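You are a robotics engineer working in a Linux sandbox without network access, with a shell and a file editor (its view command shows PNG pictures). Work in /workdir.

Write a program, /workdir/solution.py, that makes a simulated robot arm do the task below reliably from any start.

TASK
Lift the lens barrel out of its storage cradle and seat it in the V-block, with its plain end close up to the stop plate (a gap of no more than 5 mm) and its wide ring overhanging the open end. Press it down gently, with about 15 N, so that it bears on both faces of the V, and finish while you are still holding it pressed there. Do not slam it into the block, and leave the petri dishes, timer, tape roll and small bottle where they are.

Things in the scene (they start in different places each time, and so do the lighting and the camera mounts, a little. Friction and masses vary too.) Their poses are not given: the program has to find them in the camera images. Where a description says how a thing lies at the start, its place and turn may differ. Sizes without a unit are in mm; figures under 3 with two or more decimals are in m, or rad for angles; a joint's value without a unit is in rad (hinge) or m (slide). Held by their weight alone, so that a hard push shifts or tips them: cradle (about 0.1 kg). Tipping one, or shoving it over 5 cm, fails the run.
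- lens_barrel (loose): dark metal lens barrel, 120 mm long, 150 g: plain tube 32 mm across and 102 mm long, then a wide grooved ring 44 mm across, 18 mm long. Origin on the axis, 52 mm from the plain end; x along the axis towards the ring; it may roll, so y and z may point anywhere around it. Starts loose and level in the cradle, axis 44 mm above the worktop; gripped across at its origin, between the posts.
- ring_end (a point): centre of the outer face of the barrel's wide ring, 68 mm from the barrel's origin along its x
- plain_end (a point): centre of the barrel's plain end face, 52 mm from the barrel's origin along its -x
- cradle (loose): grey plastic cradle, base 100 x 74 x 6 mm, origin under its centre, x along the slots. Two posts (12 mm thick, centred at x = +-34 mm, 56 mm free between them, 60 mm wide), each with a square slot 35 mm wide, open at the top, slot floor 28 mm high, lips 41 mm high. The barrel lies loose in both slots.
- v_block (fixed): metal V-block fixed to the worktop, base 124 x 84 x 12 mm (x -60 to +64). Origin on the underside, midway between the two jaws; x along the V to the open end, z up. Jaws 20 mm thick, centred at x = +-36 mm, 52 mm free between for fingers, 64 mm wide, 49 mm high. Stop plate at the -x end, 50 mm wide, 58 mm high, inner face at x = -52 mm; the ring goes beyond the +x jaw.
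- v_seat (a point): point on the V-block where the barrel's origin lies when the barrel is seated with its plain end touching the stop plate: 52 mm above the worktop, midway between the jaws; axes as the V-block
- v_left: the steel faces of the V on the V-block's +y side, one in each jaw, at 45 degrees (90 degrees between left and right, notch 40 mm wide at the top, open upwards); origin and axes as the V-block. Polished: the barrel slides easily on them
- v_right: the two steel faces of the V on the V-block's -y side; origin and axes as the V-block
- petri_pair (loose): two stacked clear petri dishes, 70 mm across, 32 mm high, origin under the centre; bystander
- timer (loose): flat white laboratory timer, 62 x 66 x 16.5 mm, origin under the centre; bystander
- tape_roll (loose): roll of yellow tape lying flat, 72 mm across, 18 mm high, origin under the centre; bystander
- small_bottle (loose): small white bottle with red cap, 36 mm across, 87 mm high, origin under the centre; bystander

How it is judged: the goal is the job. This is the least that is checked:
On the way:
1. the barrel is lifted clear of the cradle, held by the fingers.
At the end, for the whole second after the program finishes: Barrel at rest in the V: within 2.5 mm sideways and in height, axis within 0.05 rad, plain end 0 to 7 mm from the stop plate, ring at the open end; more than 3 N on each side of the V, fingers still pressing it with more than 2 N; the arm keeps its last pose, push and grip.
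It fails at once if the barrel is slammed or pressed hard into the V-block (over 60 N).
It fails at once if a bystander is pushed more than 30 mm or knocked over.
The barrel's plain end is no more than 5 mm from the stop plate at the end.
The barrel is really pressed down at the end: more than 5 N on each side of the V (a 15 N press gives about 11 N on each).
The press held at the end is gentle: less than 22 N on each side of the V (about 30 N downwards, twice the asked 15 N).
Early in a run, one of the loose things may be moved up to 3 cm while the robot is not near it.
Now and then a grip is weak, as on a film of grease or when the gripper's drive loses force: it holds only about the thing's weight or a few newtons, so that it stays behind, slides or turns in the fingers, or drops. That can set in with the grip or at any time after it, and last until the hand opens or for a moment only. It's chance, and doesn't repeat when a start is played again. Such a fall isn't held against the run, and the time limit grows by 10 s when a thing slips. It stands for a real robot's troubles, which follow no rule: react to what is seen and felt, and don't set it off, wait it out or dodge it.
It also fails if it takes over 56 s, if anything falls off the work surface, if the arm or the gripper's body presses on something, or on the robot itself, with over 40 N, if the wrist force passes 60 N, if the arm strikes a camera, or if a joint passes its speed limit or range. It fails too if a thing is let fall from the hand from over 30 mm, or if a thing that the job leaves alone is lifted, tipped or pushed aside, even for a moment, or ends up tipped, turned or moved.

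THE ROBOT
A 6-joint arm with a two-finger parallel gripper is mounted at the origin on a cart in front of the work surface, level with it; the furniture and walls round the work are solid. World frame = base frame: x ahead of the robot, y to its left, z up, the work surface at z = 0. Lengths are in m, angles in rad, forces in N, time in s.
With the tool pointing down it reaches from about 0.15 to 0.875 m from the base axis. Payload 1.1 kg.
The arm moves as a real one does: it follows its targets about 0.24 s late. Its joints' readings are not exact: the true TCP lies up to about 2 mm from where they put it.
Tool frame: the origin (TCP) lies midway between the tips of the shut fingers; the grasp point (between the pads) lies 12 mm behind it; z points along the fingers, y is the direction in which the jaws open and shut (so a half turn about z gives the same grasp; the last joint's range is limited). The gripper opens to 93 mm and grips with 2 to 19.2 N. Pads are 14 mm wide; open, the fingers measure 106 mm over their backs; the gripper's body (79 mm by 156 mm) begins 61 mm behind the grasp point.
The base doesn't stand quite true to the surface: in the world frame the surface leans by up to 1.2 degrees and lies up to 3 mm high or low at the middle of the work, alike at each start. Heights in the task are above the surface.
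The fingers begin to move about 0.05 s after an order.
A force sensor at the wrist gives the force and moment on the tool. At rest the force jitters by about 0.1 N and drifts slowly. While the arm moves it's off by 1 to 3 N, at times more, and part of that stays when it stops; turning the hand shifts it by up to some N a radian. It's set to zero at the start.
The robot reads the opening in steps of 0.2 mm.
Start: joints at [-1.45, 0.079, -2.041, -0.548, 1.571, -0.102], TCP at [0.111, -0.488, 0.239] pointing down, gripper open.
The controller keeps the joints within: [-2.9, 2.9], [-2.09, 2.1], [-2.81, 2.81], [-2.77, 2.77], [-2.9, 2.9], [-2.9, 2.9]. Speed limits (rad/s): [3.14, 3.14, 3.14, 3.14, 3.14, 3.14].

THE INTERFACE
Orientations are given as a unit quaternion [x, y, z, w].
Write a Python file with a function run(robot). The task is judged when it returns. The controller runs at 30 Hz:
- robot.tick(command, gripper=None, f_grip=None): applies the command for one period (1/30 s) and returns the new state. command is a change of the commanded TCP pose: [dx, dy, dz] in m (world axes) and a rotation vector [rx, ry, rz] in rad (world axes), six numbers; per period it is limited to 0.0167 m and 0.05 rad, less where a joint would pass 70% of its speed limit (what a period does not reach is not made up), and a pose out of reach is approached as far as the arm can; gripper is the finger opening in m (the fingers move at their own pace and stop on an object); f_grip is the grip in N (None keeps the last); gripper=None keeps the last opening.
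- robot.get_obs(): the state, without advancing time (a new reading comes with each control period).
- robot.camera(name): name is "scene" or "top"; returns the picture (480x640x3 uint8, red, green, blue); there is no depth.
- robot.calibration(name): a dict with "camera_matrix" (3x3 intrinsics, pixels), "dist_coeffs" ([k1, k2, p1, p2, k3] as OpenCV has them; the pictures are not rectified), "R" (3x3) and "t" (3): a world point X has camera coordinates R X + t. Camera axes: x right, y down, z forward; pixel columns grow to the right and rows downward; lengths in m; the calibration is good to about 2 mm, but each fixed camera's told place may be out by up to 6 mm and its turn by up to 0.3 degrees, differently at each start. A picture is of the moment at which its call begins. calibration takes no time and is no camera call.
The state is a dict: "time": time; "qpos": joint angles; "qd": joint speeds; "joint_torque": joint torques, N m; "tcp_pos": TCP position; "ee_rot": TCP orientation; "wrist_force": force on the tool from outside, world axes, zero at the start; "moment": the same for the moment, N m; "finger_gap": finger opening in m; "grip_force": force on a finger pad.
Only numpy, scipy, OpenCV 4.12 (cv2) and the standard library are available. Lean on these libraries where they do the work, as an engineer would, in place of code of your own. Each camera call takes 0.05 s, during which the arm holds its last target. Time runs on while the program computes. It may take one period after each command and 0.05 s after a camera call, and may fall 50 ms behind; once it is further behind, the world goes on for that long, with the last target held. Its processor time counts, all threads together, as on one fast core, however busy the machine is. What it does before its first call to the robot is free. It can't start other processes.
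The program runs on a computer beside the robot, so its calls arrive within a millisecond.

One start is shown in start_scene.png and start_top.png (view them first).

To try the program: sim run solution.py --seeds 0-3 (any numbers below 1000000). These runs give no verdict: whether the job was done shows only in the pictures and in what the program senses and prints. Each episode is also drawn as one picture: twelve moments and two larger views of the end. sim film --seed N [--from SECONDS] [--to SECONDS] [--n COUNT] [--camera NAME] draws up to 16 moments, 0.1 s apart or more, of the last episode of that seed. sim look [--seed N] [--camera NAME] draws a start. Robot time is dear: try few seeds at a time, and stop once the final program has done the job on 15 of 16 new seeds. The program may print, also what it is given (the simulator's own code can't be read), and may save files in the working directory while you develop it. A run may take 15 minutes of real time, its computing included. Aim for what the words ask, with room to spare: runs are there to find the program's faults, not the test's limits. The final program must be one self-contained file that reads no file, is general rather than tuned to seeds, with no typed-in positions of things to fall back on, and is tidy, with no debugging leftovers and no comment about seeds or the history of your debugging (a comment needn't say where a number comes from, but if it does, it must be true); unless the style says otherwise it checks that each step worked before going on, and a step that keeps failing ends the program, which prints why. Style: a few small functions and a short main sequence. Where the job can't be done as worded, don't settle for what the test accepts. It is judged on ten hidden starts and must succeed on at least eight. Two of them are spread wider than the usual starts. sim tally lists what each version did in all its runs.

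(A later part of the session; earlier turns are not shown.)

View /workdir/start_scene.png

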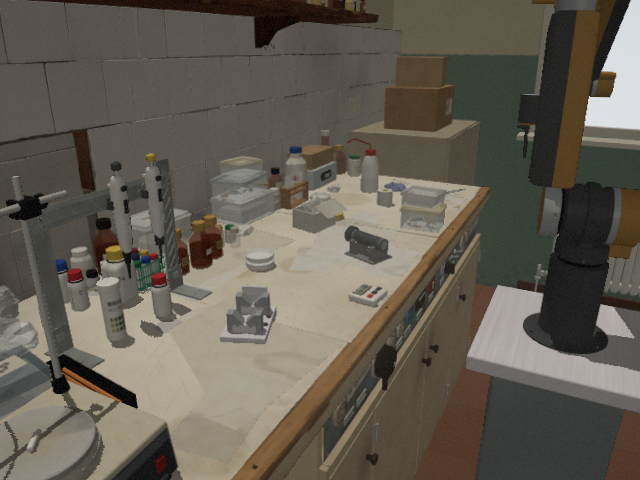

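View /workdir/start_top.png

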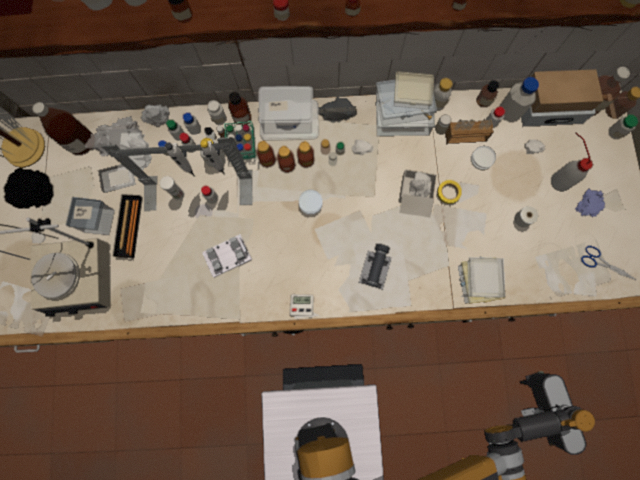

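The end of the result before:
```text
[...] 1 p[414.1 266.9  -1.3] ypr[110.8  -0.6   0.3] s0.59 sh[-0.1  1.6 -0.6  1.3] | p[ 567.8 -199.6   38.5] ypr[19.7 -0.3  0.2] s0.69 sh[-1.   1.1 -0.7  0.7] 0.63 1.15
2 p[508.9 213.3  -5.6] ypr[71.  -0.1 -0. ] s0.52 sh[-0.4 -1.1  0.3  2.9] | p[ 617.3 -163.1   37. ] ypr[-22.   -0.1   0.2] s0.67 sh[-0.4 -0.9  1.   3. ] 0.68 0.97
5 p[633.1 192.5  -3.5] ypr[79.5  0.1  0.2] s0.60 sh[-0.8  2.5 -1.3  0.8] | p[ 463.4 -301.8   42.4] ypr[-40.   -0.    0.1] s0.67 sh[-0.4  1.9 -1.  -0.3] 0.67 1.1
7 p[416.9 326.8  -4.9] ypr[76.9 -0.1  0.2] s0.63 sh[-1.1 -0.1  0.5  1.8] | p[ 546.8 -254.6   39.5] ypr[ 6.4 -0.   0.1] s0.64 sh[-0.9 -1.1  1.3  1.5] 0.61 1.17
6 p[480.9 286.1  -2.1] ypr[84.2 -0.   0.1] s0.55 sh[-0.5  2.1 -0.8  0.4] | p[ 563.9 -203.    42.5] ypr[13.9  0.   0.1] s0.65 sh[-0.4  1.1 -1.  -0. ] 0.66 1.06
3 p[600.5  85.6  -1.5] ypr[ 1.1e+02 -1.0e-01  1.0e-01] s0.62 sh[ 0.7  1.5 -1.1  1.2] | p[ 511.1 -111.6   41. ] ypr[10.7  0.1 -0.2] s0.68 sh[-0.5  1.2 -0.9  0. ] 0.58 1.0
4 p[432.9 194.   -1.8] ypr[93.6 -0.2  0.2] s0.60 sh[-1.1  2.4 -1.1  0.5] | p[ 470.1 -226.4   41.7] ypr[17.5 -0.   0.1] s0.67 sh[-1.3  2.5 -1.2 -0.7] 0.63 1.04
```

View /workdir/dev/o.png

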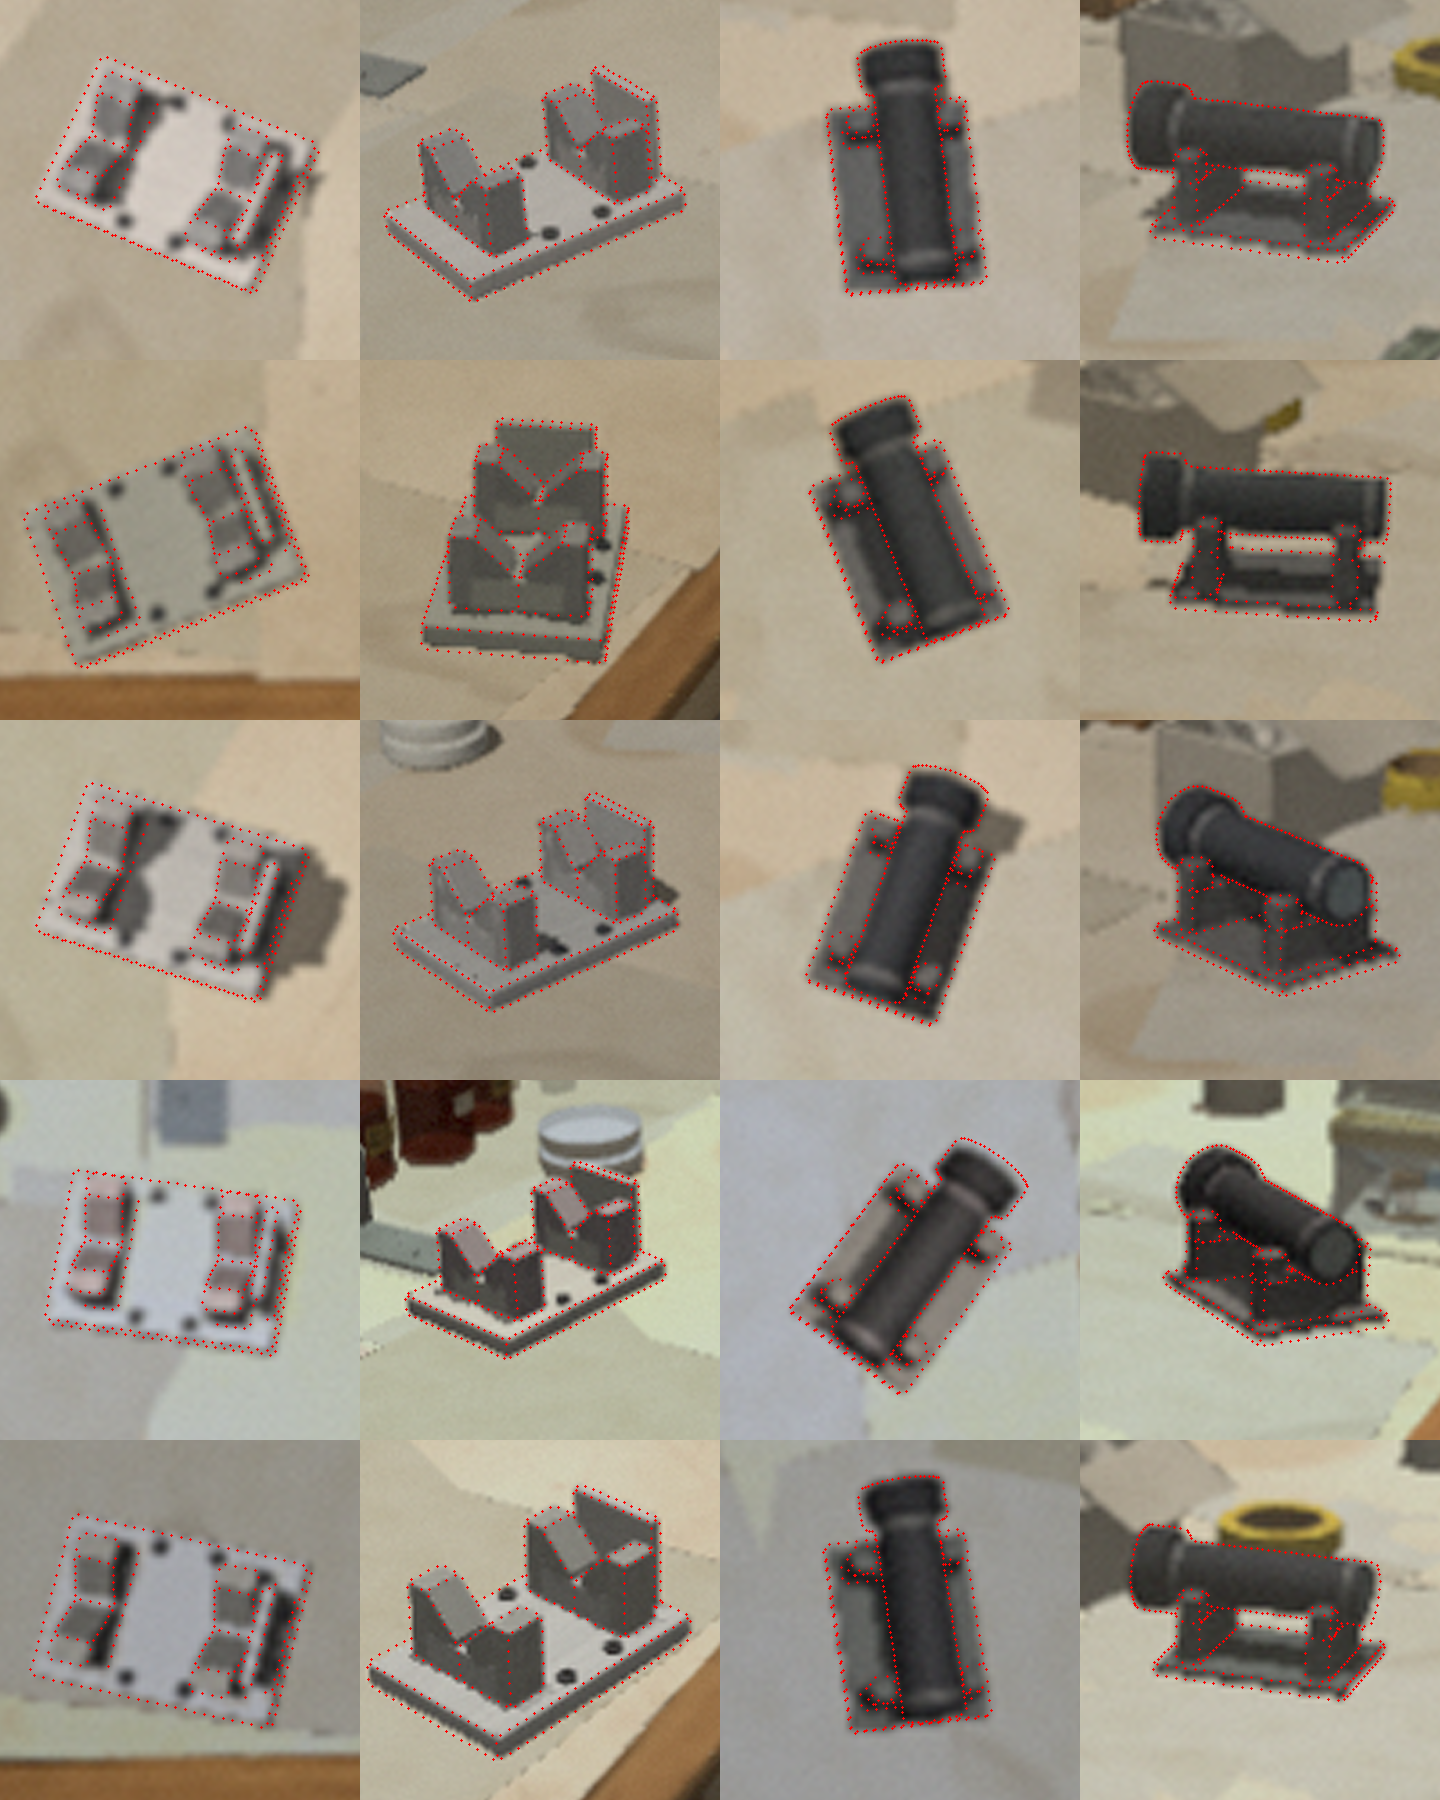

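```bash
cd /workdir; cat dev/vis.py > dev/e1.py; cat >> dev/e1.py <<'E'
import pickle
LOG=[];PICS=[]
FLIP=np.diag([1.,-1,-1])
class Arm:
    def __init__(s,robot):
        s.robot=robot;s.obs=robot.get_obs();s.p=s.obs['tcp_pos'].copy();s.R=Rotation.from_quat(s.obs['ee_rot']).as_matrix();s.tag=''
    def tick(s,dp=(0,0,0),dr=(0,0,0),**k):
        s.obs=s.robot.tick(np.r_[dp,dr],**k);s.p=s.p+dp;s.R=turn(dr)@s.R
        LOG.append(dict(s.obs,cmd=s.p.copy(),tag=s.tag))
    def wait(s,t,**k):
        for _ in range(round(t*30)): s.tick(**k)
    def move(s,p,R,v=0.25):
        dp=p-s.p;dr=Rotation.from_matrix(R@s.R.T).as_rotvec()
        n=int(30*max(0.4,1.5*np.linalg.norm(dp)/v,1.5*np.linalg.norm(dr)/1.2));u=np.linspace(0,1,n+1)
        for d in np.diff(u*u*(3-2*u)): s.tick(dp*d,dr*d)
    def snap(s):
        PICS.append((s.tag,s.obs,{n:(s.robot.calibration(n),[s.robot.camera(n) for _ in range(2)]) for n in('top','scene')}))
def run(robot):
  try: go(robot)
  finally: pickle.dump((LOG,PICS),open('/workdir/dev/log.pkl','wb'))
def go(robot):
    V=[View(robot,'top'),View(robot,'scene')]
    b=find_block(V).pose;c=find_barrel(V,CRADLED_BARREL,cradled_pattern,CRADLE_HEIGHT).pose
    a=Arm(robot);print(a.obs['time'],b.p,c.p)
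    a.tag='hover';a.move(c.p+0.1*UP,c.R@FLIP);a.wait(.8);a.snap()
    a.tag='down';a.move(c.p-0.012*UP,c.R@FLIP,.1);a.wait(.8,gripper=.06)
    a.tag='close'
    for g in np.arange(.06,.025,-.0006): a.tick(gripper=g,f_grip=19.2)
    a.wait(.4,gripper=0);a.snap()
    a.tag='lift';a.move(c.p+0.06*UP,c.R@FLIP,.1);a.wait(.8);a.snap()
    a.tag='carry';p=b.p+b.R@[.012,0,.040]
    a.move(p+.06*UP,b.R@FLIP,.2);a.wait(.8);a.snap()
    a.tag='near';a.move(p+.015*UP,b.R@FLIP,.1);a.wait(.8)
    f0=a.obs['wrist_force'];a.tag='touch'
    for i in range(200):
        a.tick(-UP*.006/30)
        if a.obs['wrist_force'][2]-f0[2]>3:break
    a.wait(.8);a.tag='centre'
    for i in range(120):
        f=b.R.T@(a.obs['wrist_force']-f0)
        a.tick(b.R@np.clip([0,f[1]*.0004,(f[2]-5)*.0003],-.006,.006)/30)
    a.snap();a.tag='slide'
    for i in range(150):
        f=b.R.T@(a.obs['wrist_force']-f0)
        a.tick(b.R@np.clip([-.006,f[1]*.0004,(f[2]-5)*.0003],-.006,.006)/30)
        if f[0]>6:break
    a.wait(.6);a.tag='back';a.move(a.p+b.R[:,0]*.003,a.R);a.wait(.4);a.tag='press'
    for i in range(120):
        f=b.R.T@(a.obs['wrist_force']-f0)
        a.tick(b.R@np.clip([0,f[1]*.0004,(f[2]-15)*.0003],-.006,.006)/30)
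    a.wait(1);a.snap()
E
cat > dev/pl.py <<'E'
import pickle,sys,numpy as np
from scipy.spatial.transform import Rotation as Ro
np.set_printoptions(precision=2,suppress=True,linewidth=200)
L,P=pickle.load(open(sys.argv[1],'rb'));k=int(sys.argv[2])
for i,o in enumerate(L):
    if i%k==0 and (len(sys.argv)<4 or o['tag'] in sys.argv[3:]):
        R=Ro.from_quat(o['ee_rot']).as_matrix()@np.diag([1,-1,-1])
        print(f"{o['time']:.2f} {o['tag']:6}",(o['tcp_pos']*1e3).round(1),'lag',(R.T@(o['cmd']-o['tcp_pos'])*1e3).round(1),'F',(R.T@o['wrist_force']).round(1),'M',(R.T@o['moment']*1e3).round(0),f"{o['finger_gap']*1e3:.1f} {o['grip_force']:.1f}")
E
sim run dev/e1.py --seeds 0; python3 dev/pl.py dev/log.pkl 5
```

```text
seed 0: ran (36.12 s, 0.85 s of it while the program computed)
  peaks (forces smoothed over 0.04 s; joint_speed as a share of its limit): {'wrist_N': 14.4, 'joint_speed': 0.16}
  printed:
    1.05 [ 0.53415674  0.27479676 -0.00375949] [ 0.60457063 -0.17850424  0.03853544]
seed 0 drawn, picture: /workdir/pics/film_9_0.png
1 run
1.08 hover  [ 110.5 -487.5  238.1] lag [-0.1  0.1 -0. ] F [ 0.1  0.  -0. ] M [-2. -1.  5.] 93.1 0.0
1.25 hover  [ 110.5 -487.5  238.1] lag [-1.8  5.  -0.9] F [-0.  -0.2 -0.1] M [-10.  -1.   8.] 93.1 0.0
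1.42 hover  [ 114.  -486.   237.9] lag [-5.  12.8 -2.8] F [-0.3 -0.3 -0.3] M [-19.   2.   5.] 93.1 0.0
1.58 hover  [ 122.6 -480.3  236.1] lag [-6.8 20.6 -4.1] F [-0.4 -0.   0.2] M [-19.  -2.  -1.] 93.1 0.0
1.75 hover  [ 136.4 -471.7  233.4] lag [-7.9 28.1 -5.4] F [-0.5  0.2 -0.5] M [-14.  10.  -2.] 93.1 0.0
1.92 hover  [ 155.  -460.3  229.7] lag [-7.9 34.9 -6.6] F [0.2 0.2 0.3] M [-11.   4.   2.] 93.1 0.0
2.08 hover  [ 177.6 -446.3  225.2] lag [-6.6 41.1 -7.6] F [-0.  -0.6  0.1] M [-20.   7.   1.] 93.1 0.0
2.25 hover  [ 203.8 -430.1  219.9] lag [-3.9 46.3 -8.5] F [-0.1 -0.2  0.4] M [-17.   2.   1.] 93.1 0.0
2.42 hover  [ 232.9 -412.2  215.4] lag [ -0.2  50.4 -10.5] F [-0.2 -0.2 -0.1] M [-13.   9.   6.] 93.1 0.0
2.58 hover  [ 264.3 -392.7  209.3] lag [  4.6  53.1 -11.2] F [-0.4 -0.4  0.1] M [-9. 15.  3.] 93.1 0.0
2.75 hover  [ 297.3 -371.9  202.5] lag [ 10.2  54.3 -11.5] F [-0.6  0.2 -0.7] M [-21.  11.   8.] 93.1 0.0
2.92 hover  [ 330.9 -349.8  194.7] lag [ 16.7  53.6 -10.7] F [-0.   0.2 -0.3] M [-5. 23.  2.] 93.1 0.0
3.08 hover  [ 365.5 -328.3  187.9] lag [ 22.   51.7 -10.9] F [-0.6  0.5  0.4] M [-8. 24.  2.] 93.1 0.0
3.25 hover  [ 400.  -306.7  181. ] lag [ 26.6  48.2 -10.8] F [-0.3 -0.7  0.3] M [-12.  22.   6.] 93.1 0.0
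3.42 hover  [ 433.7 -285.5  174.3] lag [ 30.   43.6 -10.6] F [-1.3 -1.   0.3] M [-5. 26.  9.] 93.1 0.0
3.58 hover  [ 466.  -265.2  167.8] lag [ 32.1  38.1 -10.1] F [-0.6 -0.7 -0.1] M [-0. 25.  5.] 93.1 0.0
3.75 hover  [ 496.3 -246.   161.7] lag [32.4 32.1 -9.3] F [-0.8 -0.4 -0.5] M [-10.  26.  10.] 93.1 0.0
3.92 hover  [ 524.3 -228.7  156.3] lag [30.7 25.9 -8.7] F [-0.7 -0.2 -0.9] M [ 7. 30. 12.] 93.1 0.0
4.08 hover  [ 549.1 -213.5  150.8] lag [27.2 20.2 -7. ] F [-0.6 -1.1 -0. ] M [-7. 14.  4.] 93.1 0.0
4.25 hover  [ 569.8 -200.8  146.2] lag [22.2 14.8 -5.3] F [-0.7 -0.8  0.3] M [ 1. 17.  7.] 93.1 0.0
4.42 hover  [ 585.9 -190.6  142.8] lag [15.8  9.6 -3.7] F [-1.3  0.  -0. ] M [-1. 24. 10.] 93.1 0.0
4.58 hover  [ 596.9 -183.6  140.5] lag [ 8.   4.6 -2. ] F [-0.7 -0.4 -0.2] M [ 3. 16. 12.] 93.1 0.0
4.75 hover  [ 602.2 -180.2  139.4] lag [ 2.5  1.5 -0.8] F [-1.1 -0.8  0.3] M [-7. 26. 12.] 93.1 0.0
4.92 hover  [ 603.9 -179.2  139.2] lag [ 0.7  0.7 -0.6] F [-0.9 -0.2  0. ] M [-10.  32.  15.] 93.1 0.0
5.08 hover  [ 604.4 -178.9  139.1] lag [ 0.2  0.4 -0.6] F [-1.1 -0.5 -0.1] M [-6. 39.  8.] 93.1 0.0
5.25 hover  [ 604.5 -178.8  139. ] lag [ 0.   0.3 -0.5] F [-1.5 -0.9 -0.1] M [-10.  37.  13.] 93.1 0.0
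5.62 down   [ 604.6 -178.7  139. ] lag [-0.   0.2 -0.6] F [-1.3 -0.4  0.2] M [-6. 30. 12.] 93.1 0.0
5.78 down   [ 604.6 -178.6  138.6] lag [ 0.   0.1 -4.5] F [-1.2 -0.7  0. ] M [-4. 36. 12.] 93.1 0.0
5.95 down   [ 605.5 -179.   136.3] lag [ -0.9   0.5 -11.6] F [-0.6 -0.6  0.2] M [-9. 19. 11.] 93.1 0.0
6.12 down   [ 605.1 -178.8  128. ] lag [ -0.6   0.4 -16.6] F [-1.2 -0.2 -0.1] M [-7. 33. 12.] 93.1 0.0
6.28 down   [ 604.9 -178.8  116. ] lag [ -0.4   0.2 -20.1] F [-1.8 -0.3 -0. ] M [-6. 30.  5.] 93.1 0.0
6.45 down   [ 604.8 -178.7  101.4] lag [ -0.3   0.2 -22.2] F [-1.2 -0.2 -0.1] M [ 3. 29. 15.] 93.1 0.0
6.62 down   [ 604.7 -178.7   85.3] lag [ -0.2   0.2 -22.5] F [-1.2 -0.   0. ] M [-0. 26.  3.] 93.1 0.0
6.78 down   [ 604.7 -178.7   69. ] lag [ -0.2   0.2 -21.1] F [-1.5 -0.5 -0.1] M [-3. 32. 14.] 93.1 0.0
6.95 down   [ 604.7 -178.7   53.9] lag [ -0.2   0.2 -17.8] F [-1.3 -0.4  0.4] M [-10.  31.  16.] 93.1 0.0
7.12 down   [ 604.7 -178.7   41.4] lag [ -0.1   0.2 -12.8] F [-1.2 -0.1  0.2] M [ 7. 32.  8.] 93.1 0.0
7.28 down   [ 604.5 -178.6   32.5] lag [ 0.   0.1 -5.9] F [-0.8 -0.4 -0.2] M [-11.  25.  11.] 93.1 0.0
7.45 down   [ 604.6 -178.6   28.5] lag [ 0.   0.1 -2. ] F [-0.9 -0.5 -0.1] M [-18.  18.   6.] 65.3 0.0
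7.62 down   [ 604.6 -178.6   27.5] lag [-0.   0.1 -0.9] F [-0.9 -0.3  0.1] M [-6. 20.  1.] 60.2 0.0
7.78 down   [ 604.6 -178.7   27.2] lag [-0.   0.2 -0.7] F [-0.7 -0.3 -0.5] M [ 0. 25. 12.] 59.9 0.0
7.95 down   [ 604.6 -178.7   27. ] lag [ 0.   0.2 -0.5] F [-0.7 -0.2 -0.1] M [-4. 26.  9.] 59.9 0.0
8.12 close  [ 604.5 -178.7   26.9] lag [ 0.   0.1 -0.4] F [-0.9 -0.2 -0.1] M [-4. 19.  7.] 59.9 0.0
8.28 close  [ 604.5 -178.6   26.9] lag [ 0.   0.1 -0.4] F [-0.9 -0.3 -0.2] M [-3. 25. 11.] 57.8 0.0
8.45 close  [ 604.5 -178.7   26.9] lag [ 0.1  0.1 -0.4] F [-0.6 -0.1  0.2] M [-4. 15.  5.] 54.8 0.0
8.62 close  [ 604.5 -178.6   26.9] lag [ 0.1  0.1 -0.4] F [-1.  -0.6  0.1] M [-6. 14. 10.] 51.9 0.0
8.78 close  [ 604.5 -178.6   26.9] lag [ 0.   0.1 -0.4] F [-0.7 -0.2 -0.1] M [-1. 19.  4.] 48.9 0.0
8.95 close  [ 604.5 -178.7   26.9] lag [ 0.1  0.1 -0.4] F [-1.  -0.2  0.1] M [-1. 24.  3.] 45.8 0.0
9.12 close  [ 604.5 -178.7   26.9] lag [ 0.1  0.2 -0.3] F [-0.9 -0.6 -0.2] M [-15.  24.   9.] 42.8 0.0
9.28 close  [ 604.5 -178.6   26.9] lag [ 0.   0.  -0.3] F [-0.9  0.2  0.2] M [74. 47.  8.] 40.0 0.3
9.45 close  [ 604.6 -178.5   26.9] lag [-0.  -0.  -0.3] F [-0.9  0.2  0. ] M [95. 27. 11.] 36.9 0.3
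9.62 close  [ 604.6 -178.4   26.9] lag [-0.  -0.1 -0.3] F [-0.8  0.2  0.2] M [91. 26. 11.] 33.8 0.3
9.78 close  [ 604.6 -178.5   26.9] lag [-0.  -0.  -0.4] F [-0.9 -0.1 -0. ] M [64. 10.  7.] 31.5 19.2
9.95 close  [ 604.5 -178.5   26.9] lag [ 0.  -0.  -0.3] F [-0.7 -0.   0.3] M [66. 14.  6.] 31.5 19.2
10.12 close  [ 604.6 -178.5   26.9] lag [ 0.  -0.  -0.3] F [-0.6 -0.3  0.2] M [70. 10.  3.] 31.5 19.2
10.28 close  [ 604.6 -178.5   26.9] lag [-0.  -0.  -0.3] F [-0.5  0.2  0.1] M [65.  9.  9.] 31.5 19.2
10.65 lift   [ 604.6 -178.5   26.9] lag [-0.  -0.  -0.2] F [-0.7  0.   0.2] M [64.  9.  9.] 31.5 19.2
10.82 lift   [ 604.6 -178.5   26.9] lag [ 0.  -0.   6.3] F [-0.7 -0.1  0.1] M [ 53. -23.   3.] 31.5 19.2
10.98 lift   [ 604.  -178.3   30.3] lag [ 0.6 -0.2 15.9] F [-0.7 -0.6 -2.2] M [-11.  45.   6.] 31.5 19.2
11.15 lift   [ 604.4 -178.5   42.2] lag [ 0.2  0.  20.3] F [-1.4 -0.3 -2.3] M [-9. 46.  7.] 31.5 19.2
11.32 lift   [ 604.1 -178.4   57.1] lag [ 0.5 -0.1 21.8] F [-1.6 -0.8 -2. ] M [-13.  52.   8.] 31.5 19.2
11.48 lift   [ 604.5 -178.5   73.2] lag [ 0.1  0.1 18.7] F [-1.2 -0.3 -2.4] M [-14.  56.   9.] 31.5 19.2
11.65 lift   [ 604.8 -178.6   87. ] lag [-0.1  0.1 11.3] F [-0.9 -0.4 -1.1] M [-11.  49.   7.] 31.5 19.2
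11.82 lift   [ 604.8 -178.6   95.2] lag [-0.2  0.1  3.3] F [-1.1 -0.7 -1.8] M [-3. 38.  6.] 31.5 19.2
11.98 lift   [ 604.6 -178.5   97.7] lag [-0.   0.   0.8] F [-0.7 -0.4 -1.7] M [-11.  42.   1.] 31.5 19.2
12.15 lift   [ 604.5 -178.5   98.4] lag [0.  0.  0.1] F [-0.8 -0.5 -1.9] M [-8. 45. 10.] 31.5 19.2
12.32 lift   [ 604.6 -178.5   98.7] lag [-0.   0.  -0.2] F [-0.9 -0.4 -2.1] M [-5. 42.  3.] 31.5 19.2
12.48 lift   [ 604.6 -178.5   98.9] lag [-0.1  0.  -0.3] F [-0.9 -0.3 -1.7] M [-1. 46.  6.] 31.5 19.2
12.85 carry  [ 604.6 -178.6   99. ] lag [-0.2  3.1 -0.5] F [-1.2 -0.4 -1.8] M [-8. 42.  5.] 31.5 19.2
13.02 carry  [ 604.7 -177.4   99.6] lag [-0.8 10.8 -1.2] F [-0.6 -1.  -1.8] M [-38.  43.   4.] 31.5 19.2
13.18 carry  [ 603.4 -169.7   99.2] lag [-0.6 17.1 -0.8] F [-1.2 -0.3 -1.6] M [-23.  46.   4.] 31.5 19.2
13.35 carry  [ 601.7 -157.1   99. ] lag [-0.1 23.  -0.7] F [-0.7 -0.7 -1.4] M [-21.  51.   8.] 31.5 19.2
13.52 carry  [ 599.4 -140.2   98.8] lag [ 0.9 28.4 -0.7] F [-1.4  0.3 -1.6] M [-13.  57.  11.] 31.5 19.2
13.68 carry  [ 596.5 -119.3   98.7] lag [ 2.6 33.1 -0.7] F [-0.7 -0.4 -1.6] M [-18.  57.  13.] 31.5 19.2
13.85 carry  [593.2 -94.9  98.6] lag [ 5.  36.9 -0.7] F [-1.6 -0.3 -1.3] M [-3. 50.  8.] 31.5 19.2
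14.02 carry  [589.4 -67.7  98.5] lag [ 7.9 39.8 -0.8] F [-1.8 -0.3 -1.4] M [-15.  50.   9.] 31.5 19.2
14.18 carry  [585.3 -38.1  98.3] lag [11.2 41.5 -0.8] F [-1.4 -0.  -1.4] M [-17.  56.  11.] 31.5 19.2
14.35 carry  [580.9  -6.9  98.2] lag [14.7 42.1 -0.8] F [-1.1 -0.3 -1.7] M [ 1. 46.  6.] 31.5 19.2
14.52 carry  [576.3  25.5  98. ] lag [18.2 41.5 -0.8] F [-1.   0.2 -1.4] M [-5. 52. 14.] 31.5 19.2
14.68 carry  [571.7  58.4  97.9] lag [21.3 40.  -0.8] F [-1.6  0.1 -1.7] M [ 4. 60. 13.] 31.5 19.2
14.85 carry  [567.   91.2  97.8] lag [23.9 37.4 -0.9] F [-1.8  0.1 -2.2] M [-3. 47. 18.] 31.5 19.2
15.02 carry  [561.8 123.2  98.3] lag [26.1 33.8 -1.6] F [-2.4 -0.1 -2.4] M [ 3. 49. 17.] 31.5 19.2
15.18 carry  [557.5 154.1  98.5] lag [26.8 30.  -1.9] F [-0.9  0.5 -1.7] M [ 9. 50. 13.] 31.5 19.2
15.35 carry  [553.3 183.1  98.3] lag [26.4 25.7 -1.8] F [-1.8 -0.4 -2.2] M [16. 52. 17.] 31.5 19.2
15.52 carry  [549.9 209.5  97.6] lag [24.6 21.5 -1.2] F [-2.1  0.5 -1.7] M [14. 54. 23.] 31.5 19.2
15.68 carry  [546.7 232.8  97. ] lag [21.8 17.2 -0.7] F [-1.1 -0.5 -2. ] M [17. 40. 15.] 31.5 19.2
15.85 carry  [543.9 252.5  96.8] lag [17.8 12.8 -0.5] F [-1.3  0.3 -1.7] M [28. 49. 20.] 31.5 19.2
16.02 carry  [541.6 267.9  96.6] lag [12.7  8.4 -0.4] F [-1.8  0.4 -1.7] M [19. 40. 18.] 31.5 19.2
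16.18 carry  [540.  278.4  96.6] lag [ 6.5  4.1 -0.4] F [-1.7  0.2 -1.6] M [14. 36. 21.] 31.5 19.2
16.35 carry  [539.3 283.6  96.6] lag [ 2.1  1.3 -0.4] F [-1.7  0.4 -1.6] M [32. 50. 19.] 31.5 19.2
16.52 carry  [539.1 285.1  96.6] lag [ 0.8  0.5 -0.4] F [-1.4  0.4 -1.5] M [10. 47. 25.] 31.5 19.2
16.68 carry  [539.  285.5  96.6] lag [ 0.4  0.3 -0.4] F [-1.5  0.5 -2. ] M [13. 49. 17.] 31.5 19.2
16.85 carry  [539.  285.7  96.6] lag [ 0.3  0.2 -0.5] F [-1.3  0.4 -1.8] M [ 6. 48. 16.] 31.5 19.2
17.22 near   [539.  285.8  96.6] lag [ 0.2  0.2 -0.8] F [-1.5  0.1 -1.9] M [12. 47. 16.] 31.5 19.2
17.38 near   [538.9 285.8  95.9] lag [ 0.2  0.1 -9.4] F [-1.8 -0.  -1.8] M [16. 62. 17.] 31.5 19.2
17.55 near   [540.  286.3  89.9] lag [ -0.7   0.9 -19.6] F [-1.1  0.3 -2. ] M [ 8. 50. 13.] 31.5 19.2
17.72 near   [539.4 286.   75.8] lag [ -0.1   0.4 -19.9] F [-1.1  1.3 -1.8] M [14. 37. 13.] 31.5 19.2
17.88 near   [538.9 285.8  61.6] lag [  0.2   0.1 -10.4] F [-1.3  0.2 -2.1] M [11. 47. 15.] 31.5 19.2
18.05 near   [538.8 285.8  54.3] lag [ 0.3  0.  -3.1] F [-1.5  0.1 -1.6] M [ 5. 38. 20.] 31.5 19.2
18.22 near   [539.1 285.9  52.6] lag [ 0.   0.2 -1.4] F [-1.7  0.2 -1.7] M [14. 53. 22.] 31.5 19.2
18.38 near   [539.1 285.8  52.1] lag [ 0.1  0.2 -0.9] F [-1.1  0.1 -1.7] M [11. 48. 18.] 31.5 19.2
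18.55 near   [539.  285.8  51.8] lag [ 0.1  0.2 -0.6] F [-1.5  0.1 -1.6] M [10. 52. 13.] 31.5 19.2
18.72 touch  [539.  285.9  51.7] lag [ 0.1  0.1 -0.9] F [-1.6  0.2 -1.6] M [13. 53. 18.] 31.5 19.2
18.88 touch  [539.  285.8  51.4] lag [ 0.1  0.1 -1.6] F [-1.6 -0.1 -1.5] M [ 4. 58. 18.] 31.5 19.2
19.05 touch  [538.9 285.8  50.5] lag [ 0.2  0.1 -1.7] F [-1.7 -0.2 -1.6] M [ 4. 51. 18.] 31.5 19.2
19.22 touch  [538.9 285.8  49.6] lag [ 0.2  0.1 -1.8] F [-1.3  0.2 -1.6] M [10. 39. 14.] 31.5 19.2
19.38 touch  [538.9 285.8  48.6] lag [ 0.1  0.1 -1.8] F [-1.5  0.5 -1.7] M [13. 46. 10.] 31.5 19.2
19.55 touch  [538.9 285.8  47.6] lag [ 0.2  0.1 -1.8] F [-1.6  0.2 -2. ] M [12. 35. 17.] 31.5 19.2
19.72 touch  [538.9 285.8  46.6] lag [ 0.2  0.1 -1.8] F [-1.5  0.4 -1.3] M [13. 37. 18.] 31.5 19.2
19.88 touch  [538.9 285.8  45.6] lag [ 0.2  0.1 -1.8] F [-1.5  0.4 -1.6] M [15. 38. 19.] 31.5 19.2
20.05 touch  [538.9 285.8  44.6] lag [ 0.2  0.1 -1.8] F [-1.6  0.4 -1.8] M [14. 42. 16.] 31.5 19.2
20.22 touch  [538.9 285.8  43.6] lag [ 0.2  0.1 -1.8] F [-1.5  0.4 -1.5] M [14. 44. 21.] 31.5 19.2
20.38 touch  [538.9 285.8  42.5] lag [ 0.2  0.1 -1.8] F [-1.5  0.2 -1.6] M [10. 58. 18.] 31.5 19.2
20.55 touch  [538.9 285.8  41.6] lag [ 0.2  0.1 -1.8] F [-1.7  0.2 -1.9] M [ 6. 42. 18.] 31.5 19.2
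20.72 touch  [538.9 285.8  40.6] lag [ 0.1  0.1 -1.8] F [-1.5  0.1 -1.7] M [ 2. 39.  8.] 31.5 19.2
20.88 touch  [538.9 285.8  39.6] lag [ 0.2  0.1 -1.8] F [-1.7  0.2 -1.5] M [10. 50. 19.] 31.5 19.2
21.05 touch  [538.9 285.8  38.6] lag [ 0.2  0.1 -1.8] F [-1.6  0.3 -1.6] M [11. 53. 19.] 31.5 19.2
21.22 touch  [538.9 285.8  37.6] lag [ 0.2  0.1 -1.8] F [-1.6 -0.1 -1.3] M [25. 56. 18.] 31.5 19.2
21.38 touch  [538.9 286.   36.8] lag [-0.1  0.  -2. ] F [-2.   2.2  0.4] M [300.  76.  57.] 31.5 19.2
21.55 touch  [538.9 286.7  36.4] lag [-0.6 -0.3 -1.8] F [-2.6  5.6  4.6] M [796. 216.  50.] 31.5 19.2
21.72 touch  [538.7 287.   36.1] lag [-0.9 -0.5 -1.5] F [-2.9  5.9  6. ] M [988. 278.  42.] 31.5 19.2
21.88 touch  [538.8 287.1  36.1] lag [-0.9 -0.6 -1.5] F [-3.3  6.5  6.7] M [1033.  314.   46.] 31.5 19.2
22.05 touch  [538.7 287.1  36.1] lag [-1.  -0.6 -1.5] F [-3.3  6.7  6.6] M [1058.  314.   42.] 31.5 19.2
22.22 touch  [538.7 287.1  36.1] lag [-0.9 -0.6 -1.5] F [-3.3  6.5  6.5] M [1067.  315.   50.] 31.5 19.2
22.38 centre [538.7 287.1  36.1] lag [-0.9 -0.1 -1.3] F [-3.4  6.5  6.4] M [1068.  316.   41.] 31.5 19.2
22.55 centre [538.7 287.1  36.1] lag [-1.   0.2 -1.2] F [-2.5  4.9  4.6] M [758. 183.  35.] 31.5 19.2
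22.72 centre [538.6 287.1  36. ] lag [-0.9  0.4 -1. ] F [-0.7  3.9  3.7] M [ 603. -125.   49.] 31.5 19.2
22.88 centre [538.1 286.9  35.6] lag [-0.5  0.3 -0.6] F [-0.2  4.3  3.6] M [ 664. -168.   47.] 31.5 19.2
23.05 centre [537.7 286.7  35.3] lag [-0.2  0.3 -0.3] F [-0.5  4.7  4.4] M [ 700. -175.   62.] 31.5 19.2
23.22 centre [537.4 286.6  35.1] lag [ 0.   0.3 -0. ] F [-0.3  4.7  4.1] M [ 708. -188.   69.] 31.5 19.2
23.38 centre [537.2 286.5  34.9] lag [0.2 0.4 0.2] F [-0.3  4.   4. ] M [ 633. -210.   74.] 31.5 19.2
23.55 centre [537.  286.3  34.9] lag [0.4 0.6 0.3] F [-0.1  2.7  3.2] M [ 433. -225.  133.] 31.5 19.2
23.72 centre [536.8 286.   34.9] lag [0.8 0.6 0.2] F [-0.6  1.5  1.5] M [ 180. -141.  139.] 31.5 19.2
23.88 centre [536.7 285.9  35. ] lag [1.  0.6 0.1] F [-0.9  0.6  0.3] M [ 70. -94.  94.] 31.5 19.2
24.05 centre [536.6 285.9  35. ] lag [ 1.   0.6 -0.1] F [-1.4  0.1 -0.2] M [  6. -12.  60.] 31.5 19.2
24.22 centre [536.6 286.   35. ] lag [ 0.9  0.5 -0.3] F [-1.8 -0.6 -0. ] M [-107.   92.    6.] 31.5 19.2
24.38 centre [536.6 286.2  35.1] lag [ 0.7  0.3 -0.5] F [-2.2 -1.2 -0.8] M [-221.   74.  -18.] 31.5 19.2
24.55 centre [536.6 286.5  35.2] lag [ 0.4  0.2 -0.8] F [-2.  -1.6 -0.7] M [-234.   78.  -22.] 31.5 19.2
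24.72 centre [536.6 286.6  35.2] lag [ 0.4  0.  -1. ] F [-2.1 -1.2 -0.6] M [-241.   84.  -20.] 31.5 19.2
24.88 centre [536.6 286.7  35.2] lag [ 0.3 -0.1 -1.2] F [-1.8 -1.2 -0.4] M [-220.   73.  -25.] 31.5 19.2
25.05 centre [536.8 286.8  35.1] lag [ 0.1 -0.  -1.3] F [-1.9 -1.4  0.2] M [-216.   77.    4.] 31.5 19.2
25.22 centre [537.1 286.9  34.9] lag [-0.1  0.1 -1.2] F [-2.6 -0.6  2.2] M [-110.  169.   56.] 31.5 19.2
25.38 centre [537.2 287.   34.8] lag [-0.2  0.1 -1.1] F [-3.   0.3  3.5] M [ 22. 252. 110.] 31.5 19.2
25.55 centre [537.2 287.   34.8] lag [-0.3  0.1 -1. ] F [-3.7  0.8  5.2] M [122. 307. 133.] 31.5 19.2
25.72 centre [537.2 287.   34.8] lag [-0.3  0.2 -0.9] F [-3.3  1.3  5.2] M [138. 324. 135.] 31.5 19.2
25.88 centre [537.2 287.   34.8] lag [-0.3  0.3 -0.8] F [-3.4  0.9  5.3] M [141. 320. 131.] 31.5 19.2
26.05 centre [537.2 287.   34.8] lag [-0.3  0.3 -0.7] F [-3.4  0.9  5.4] M [140. 328. 143.] 31.5 19.2
26.22 centre [537.2 287.   34.8] lag [-0.3  0.4 -0.6] F [-3.4  1.1  5.2] M [134. 324. 138.] 31.5 19.2
26.58 slide  [537.2 287.   34.8] lag [-1.3  0.4 -0.5] F [-3.5  1.3  5.3] M [142. 319. 131.] 31.5 19.2
26.75 slide  [537.2 287.   34.8] lag [-2.3  0.5 -0.4] F [-3.   0.6  5.1] M [ 72. 255. 120.] 31.5 19.2
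26.92 slide  [537.1 286.8  34.9] lag [-3.1  0.4 -0.4] F [-0.1 -2.6  2.6] M [-468. -226.   55.] 31.5 19.2
27.08 slide  [536.3 285.   35. ] lag [-2.1  0.2 -0.5] F [-0.3 -3.   2.5] M [-505. -212.   46.] 31.5 19.2
27.25 slide  [535.7 283.6  35. ] lag [-1.6 -0.  -0.5] F [-0.2 -2.9  2.4] M [-452. -226.   49.] 31.5 19.2
27.42 slide  [535.3 282.5  34.9] lag [-1.4 -0.2 -0.5] F [ 0.  -2.2  3.1] M [-394. -239.   74.] 31.5 19.2
27.58 slide  [534.9 281.6  34.9] lag [-1.4 -0.3 -0.5] F [ 0.2 -1.6  3.4] M [-281. -245.  104.] 31.5 19.2
27.75 slide  [534.6 280.7  34.9] lag [-1.4 -0.4 -0.4] F [-0.  -0.8  3.5] M [-180. -264.  132.] 31.5 19.2
27.92 slide  [534.2 279.7  34.9] lag [-1.4 -0.4 -0.4] F [ 0.1 -0.2  3.9] M [ -58. -279.  154.] 31.5 19.2
28.08 slide  [533.9 278.9  34.8] lag [-1.5 -0.4 -0.3] F [ 2.8 -1.1  1.4] M [-192. -696.  165.] 31.5 19.2
28.25 slide  [533.8 278.9  34.9] lag [-2.3 -0.5 -0.5] F [ 7.  -2.5 -2. ] M [ -458. -1432.   154.] 31.5 19.2
28.42 slide  [533.7 279.   35.1] lag [-2.3 -0.6 -0.6] F [ 9.  -2.2 -2. ] M [ -470. -1722.   132.] 31.5 19.2
28.58 slide  [533.7 279.   35.2] lag [-2.4 -0.6 -0.7] F [ 9.5 -2.6 -2.6] M [ -476. -1796.   122.] 31.5 19.2
28.75 slide  [533.7 279.   35.2] lag [-2.4 -0.7 -0.7] F [ 9.4 -2.5 -2.8] M [ -481. -1829.   128.] 31.5 19.2
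28.92 back   [533.7 279.   35.2] lag [-1.9 -0.7 -0.7] F [ 9.3 -2.7 -2.7] M [ -494. -1830.   128.] 31.5 19.2
29.08 back   [533.7 279.   35.2] lag [-0.1 -0.7 -0.8] F [ 9.5 -2.6 -2.4] M [ -493. -1830.   131.] 31.5 19.2
29.25 back   [533.7 279.   35.2] lag [ 0.6 -0.7 -0.8] F [ 7.7 -0.7 -2.2] M [ -227. -1514.   132.] 31.5 19.2
29.42 back   [533.7 279.   35.1] lag [ 0.6 -0.7 -0.7] F [ 5.6 -1.1 -1.9] M [ -186. -1155.   136.] 31.5 19.2
29.58 back   [533.7 279.   35.1] lag [ 0.6 -0.6 -0.7] F [ 5.2 -0.7 -2.2] M [ -166. -1083.   137.] 31.5 19.2
29.75 press  [533.7 279.   35. ] lag [ 0.6 -0.7 -1.2] F [ 5.  -0.7 -1.4] M [ -124. -1013.   112.] 31.5 19.2
29.92 press  [533.8 279.   34.9] lag [ 0.6 -0.6 -1.8] F [3.2 1.2 2. ] M [ 154. -741.   94.] 31.5 19.2
30.08 press  [534.  279.   34.8] lag [ 0.6 -0.2 -2. ] F [-2.4  5.4  9.3] M [929. 159. 172.] 31.5 19.2
30.25 press  [534.  279.   34.8] lag [ 0.6  0.2 -2.1] F [-4.7  7.3 11.4] M [1218.  542.  167.] 31.5 19.2
30.42 press  [534.  279.   34.8] lag [ 0.5  0.7 -2.2] F [-5.5  7.3 11.6] M [1243.  696.  179.] 31.5 19.2
30.58 press  [534.  279.   34.7] lag [ 0.6  1.1 -2.3] F [-5.   6.  10.6] M [1004.  583.  195.] 31.5 19.2
30.75 press  [534.  279.   34.7] lag [ 0.5  1.4 -2.4] F [-4.2  4.6 10. ] M [795. 474. 203.] 31.5 19.2
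30.92 press  [534.  279.   34.8] lag [ 0.5  1.7 -2.6] F [-3.7  3.4  9.1] M [602. 379. 214.] 31.5 19.2
31.08 press  [534.  279.   34.8] lag [ 0.5  1.9 -2.8] F [-3.5  2.7  8.7] M [488. 337. 221.] 31.5 19.2
31.25 press  [534.  279.   34.8] lag [ 0.5  2.2 -3. ] F [-4.1  2.8  9.8] M [532. 455. 227.] 31.5 19.2
31.42 press  [534.  279.   34.8] lag [ 0.5  2.3 -3.1] F [-4.3  2.6 10.6] M [511. 489. 227.] 31.5 19.2
31.58 press  [534.  279.   34.7] lag [ 0.5  2.5 -3.2] F [-4.2  2.6 10.4] M [448. 477. 176.] 31.5 19.2
31.75 press  [534.1 279.   34.8] lag [ 0.5  2.6 -3.4] F [-3.9  2.2 10. ] M [366. 427. 184.] 31.5 19.2
31.92 press  [534.  279.1  34.7] lag [ 0.4  2.8 -3.5] F [-4.5  2.4 11.3] M [411. 530. 184.] 31.5 19.2
32.08 press  [534.1 279.   34.7] lag [ 0.5  2.9 -3.5] F [-4.6  2.  11.3] M [394. 552. 186.] 31.5 19.2
32.25 press  [534.  279.1  34.7] lag [ 0.5  3.  -3.6] F [-4.7  1.8 11.5] M [358. 557. 184.] 31.5 19.2
32.42 press  [534.1 279.1  34.7] lag [ 0.4  3.2 -3.7] F [-4.8  1.8 11.6] M [324. 554. 192.] 31.5 19.2
32.58 press  [534.1 279.1  34.7] lag [ 0.4  3.3 -3.8] F [-4.5  1.5 11.8] M [297. 569. 202.] 31.5 19.2
32.75 press  [534.1 279.1  34.7] lag [ 0.4  3.4 -3.9] F [-4.3  0.9 11.3] M [206. 470. 149.] 31.5 19.2
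32.92 press  [534.1 279.1  34.7] lag [ 0.4  3.5 -3.9] F [-4.8  1.2 11.7] M [232. 545. 150.] 31.5 19.2
33.08 press  [534.1 279.1  34.8] lag [ 0.4  3.5 -4. ] F [-4.6  0.7 11.5] M [187. 516. 158.] 31.5 19.2
33.25 press  [534.1 279.1  34.7] lag [ 0.4  3.6 -4.1] F [-4.3  0.7 11.4] M [142. 505. 164.] 31.5 19.2
33.42 press  [534.1 279.1  34.7] lag [ 0.4  3.7 -4.1] F [-5.2  1.2 12.5] M [235. 611. 163.] 31.5 19.2
33.58 press  [534.1 279.1  34.7] lag [ 0.4  3.7 -4.2] F [-5.   1.2 12.6] M [206. 595. 160.] 31.5 19.2
33.75 press  [534.1 279.1  34.7] lag [ 0.4  3.7 -4.2] F [-5.   0.6 12.2] M [173. 578. 161.] 31.5 19.2
33.92 press  [534.1 279.1  34.7] lag [ 0.4  3.7 -4.1] F [-5.2  0.8 12.2] M [156. 573. 165.] 31.5 19.2
34.08 press  [534.1 279.1  34.7] lag [ 0.4  3.8 -4.2] F [-4.7  0.4 12.1] M [157. 566. 159.] 31.5 19.2
34.25 press  [534.1 279.1  34.7] lag [ 0.4  3.7 -4.1] F [-5.   0.8 12.2] M [152. 568. 160.] 31.5 19.2
34.42 press  [534.1 279.1  34.7] lag [ 0.4  3.7 -4.1] F [-5.   0.9 12.1] M [160. 568. 163.] 31.5 19.2
34.58 press  [534.1 279.1  34.7] lag [ 0.4  3.7 -4.1] F [-4.9  0.6 11.9] M [157. 571. 164.] 31.5 19.2
```

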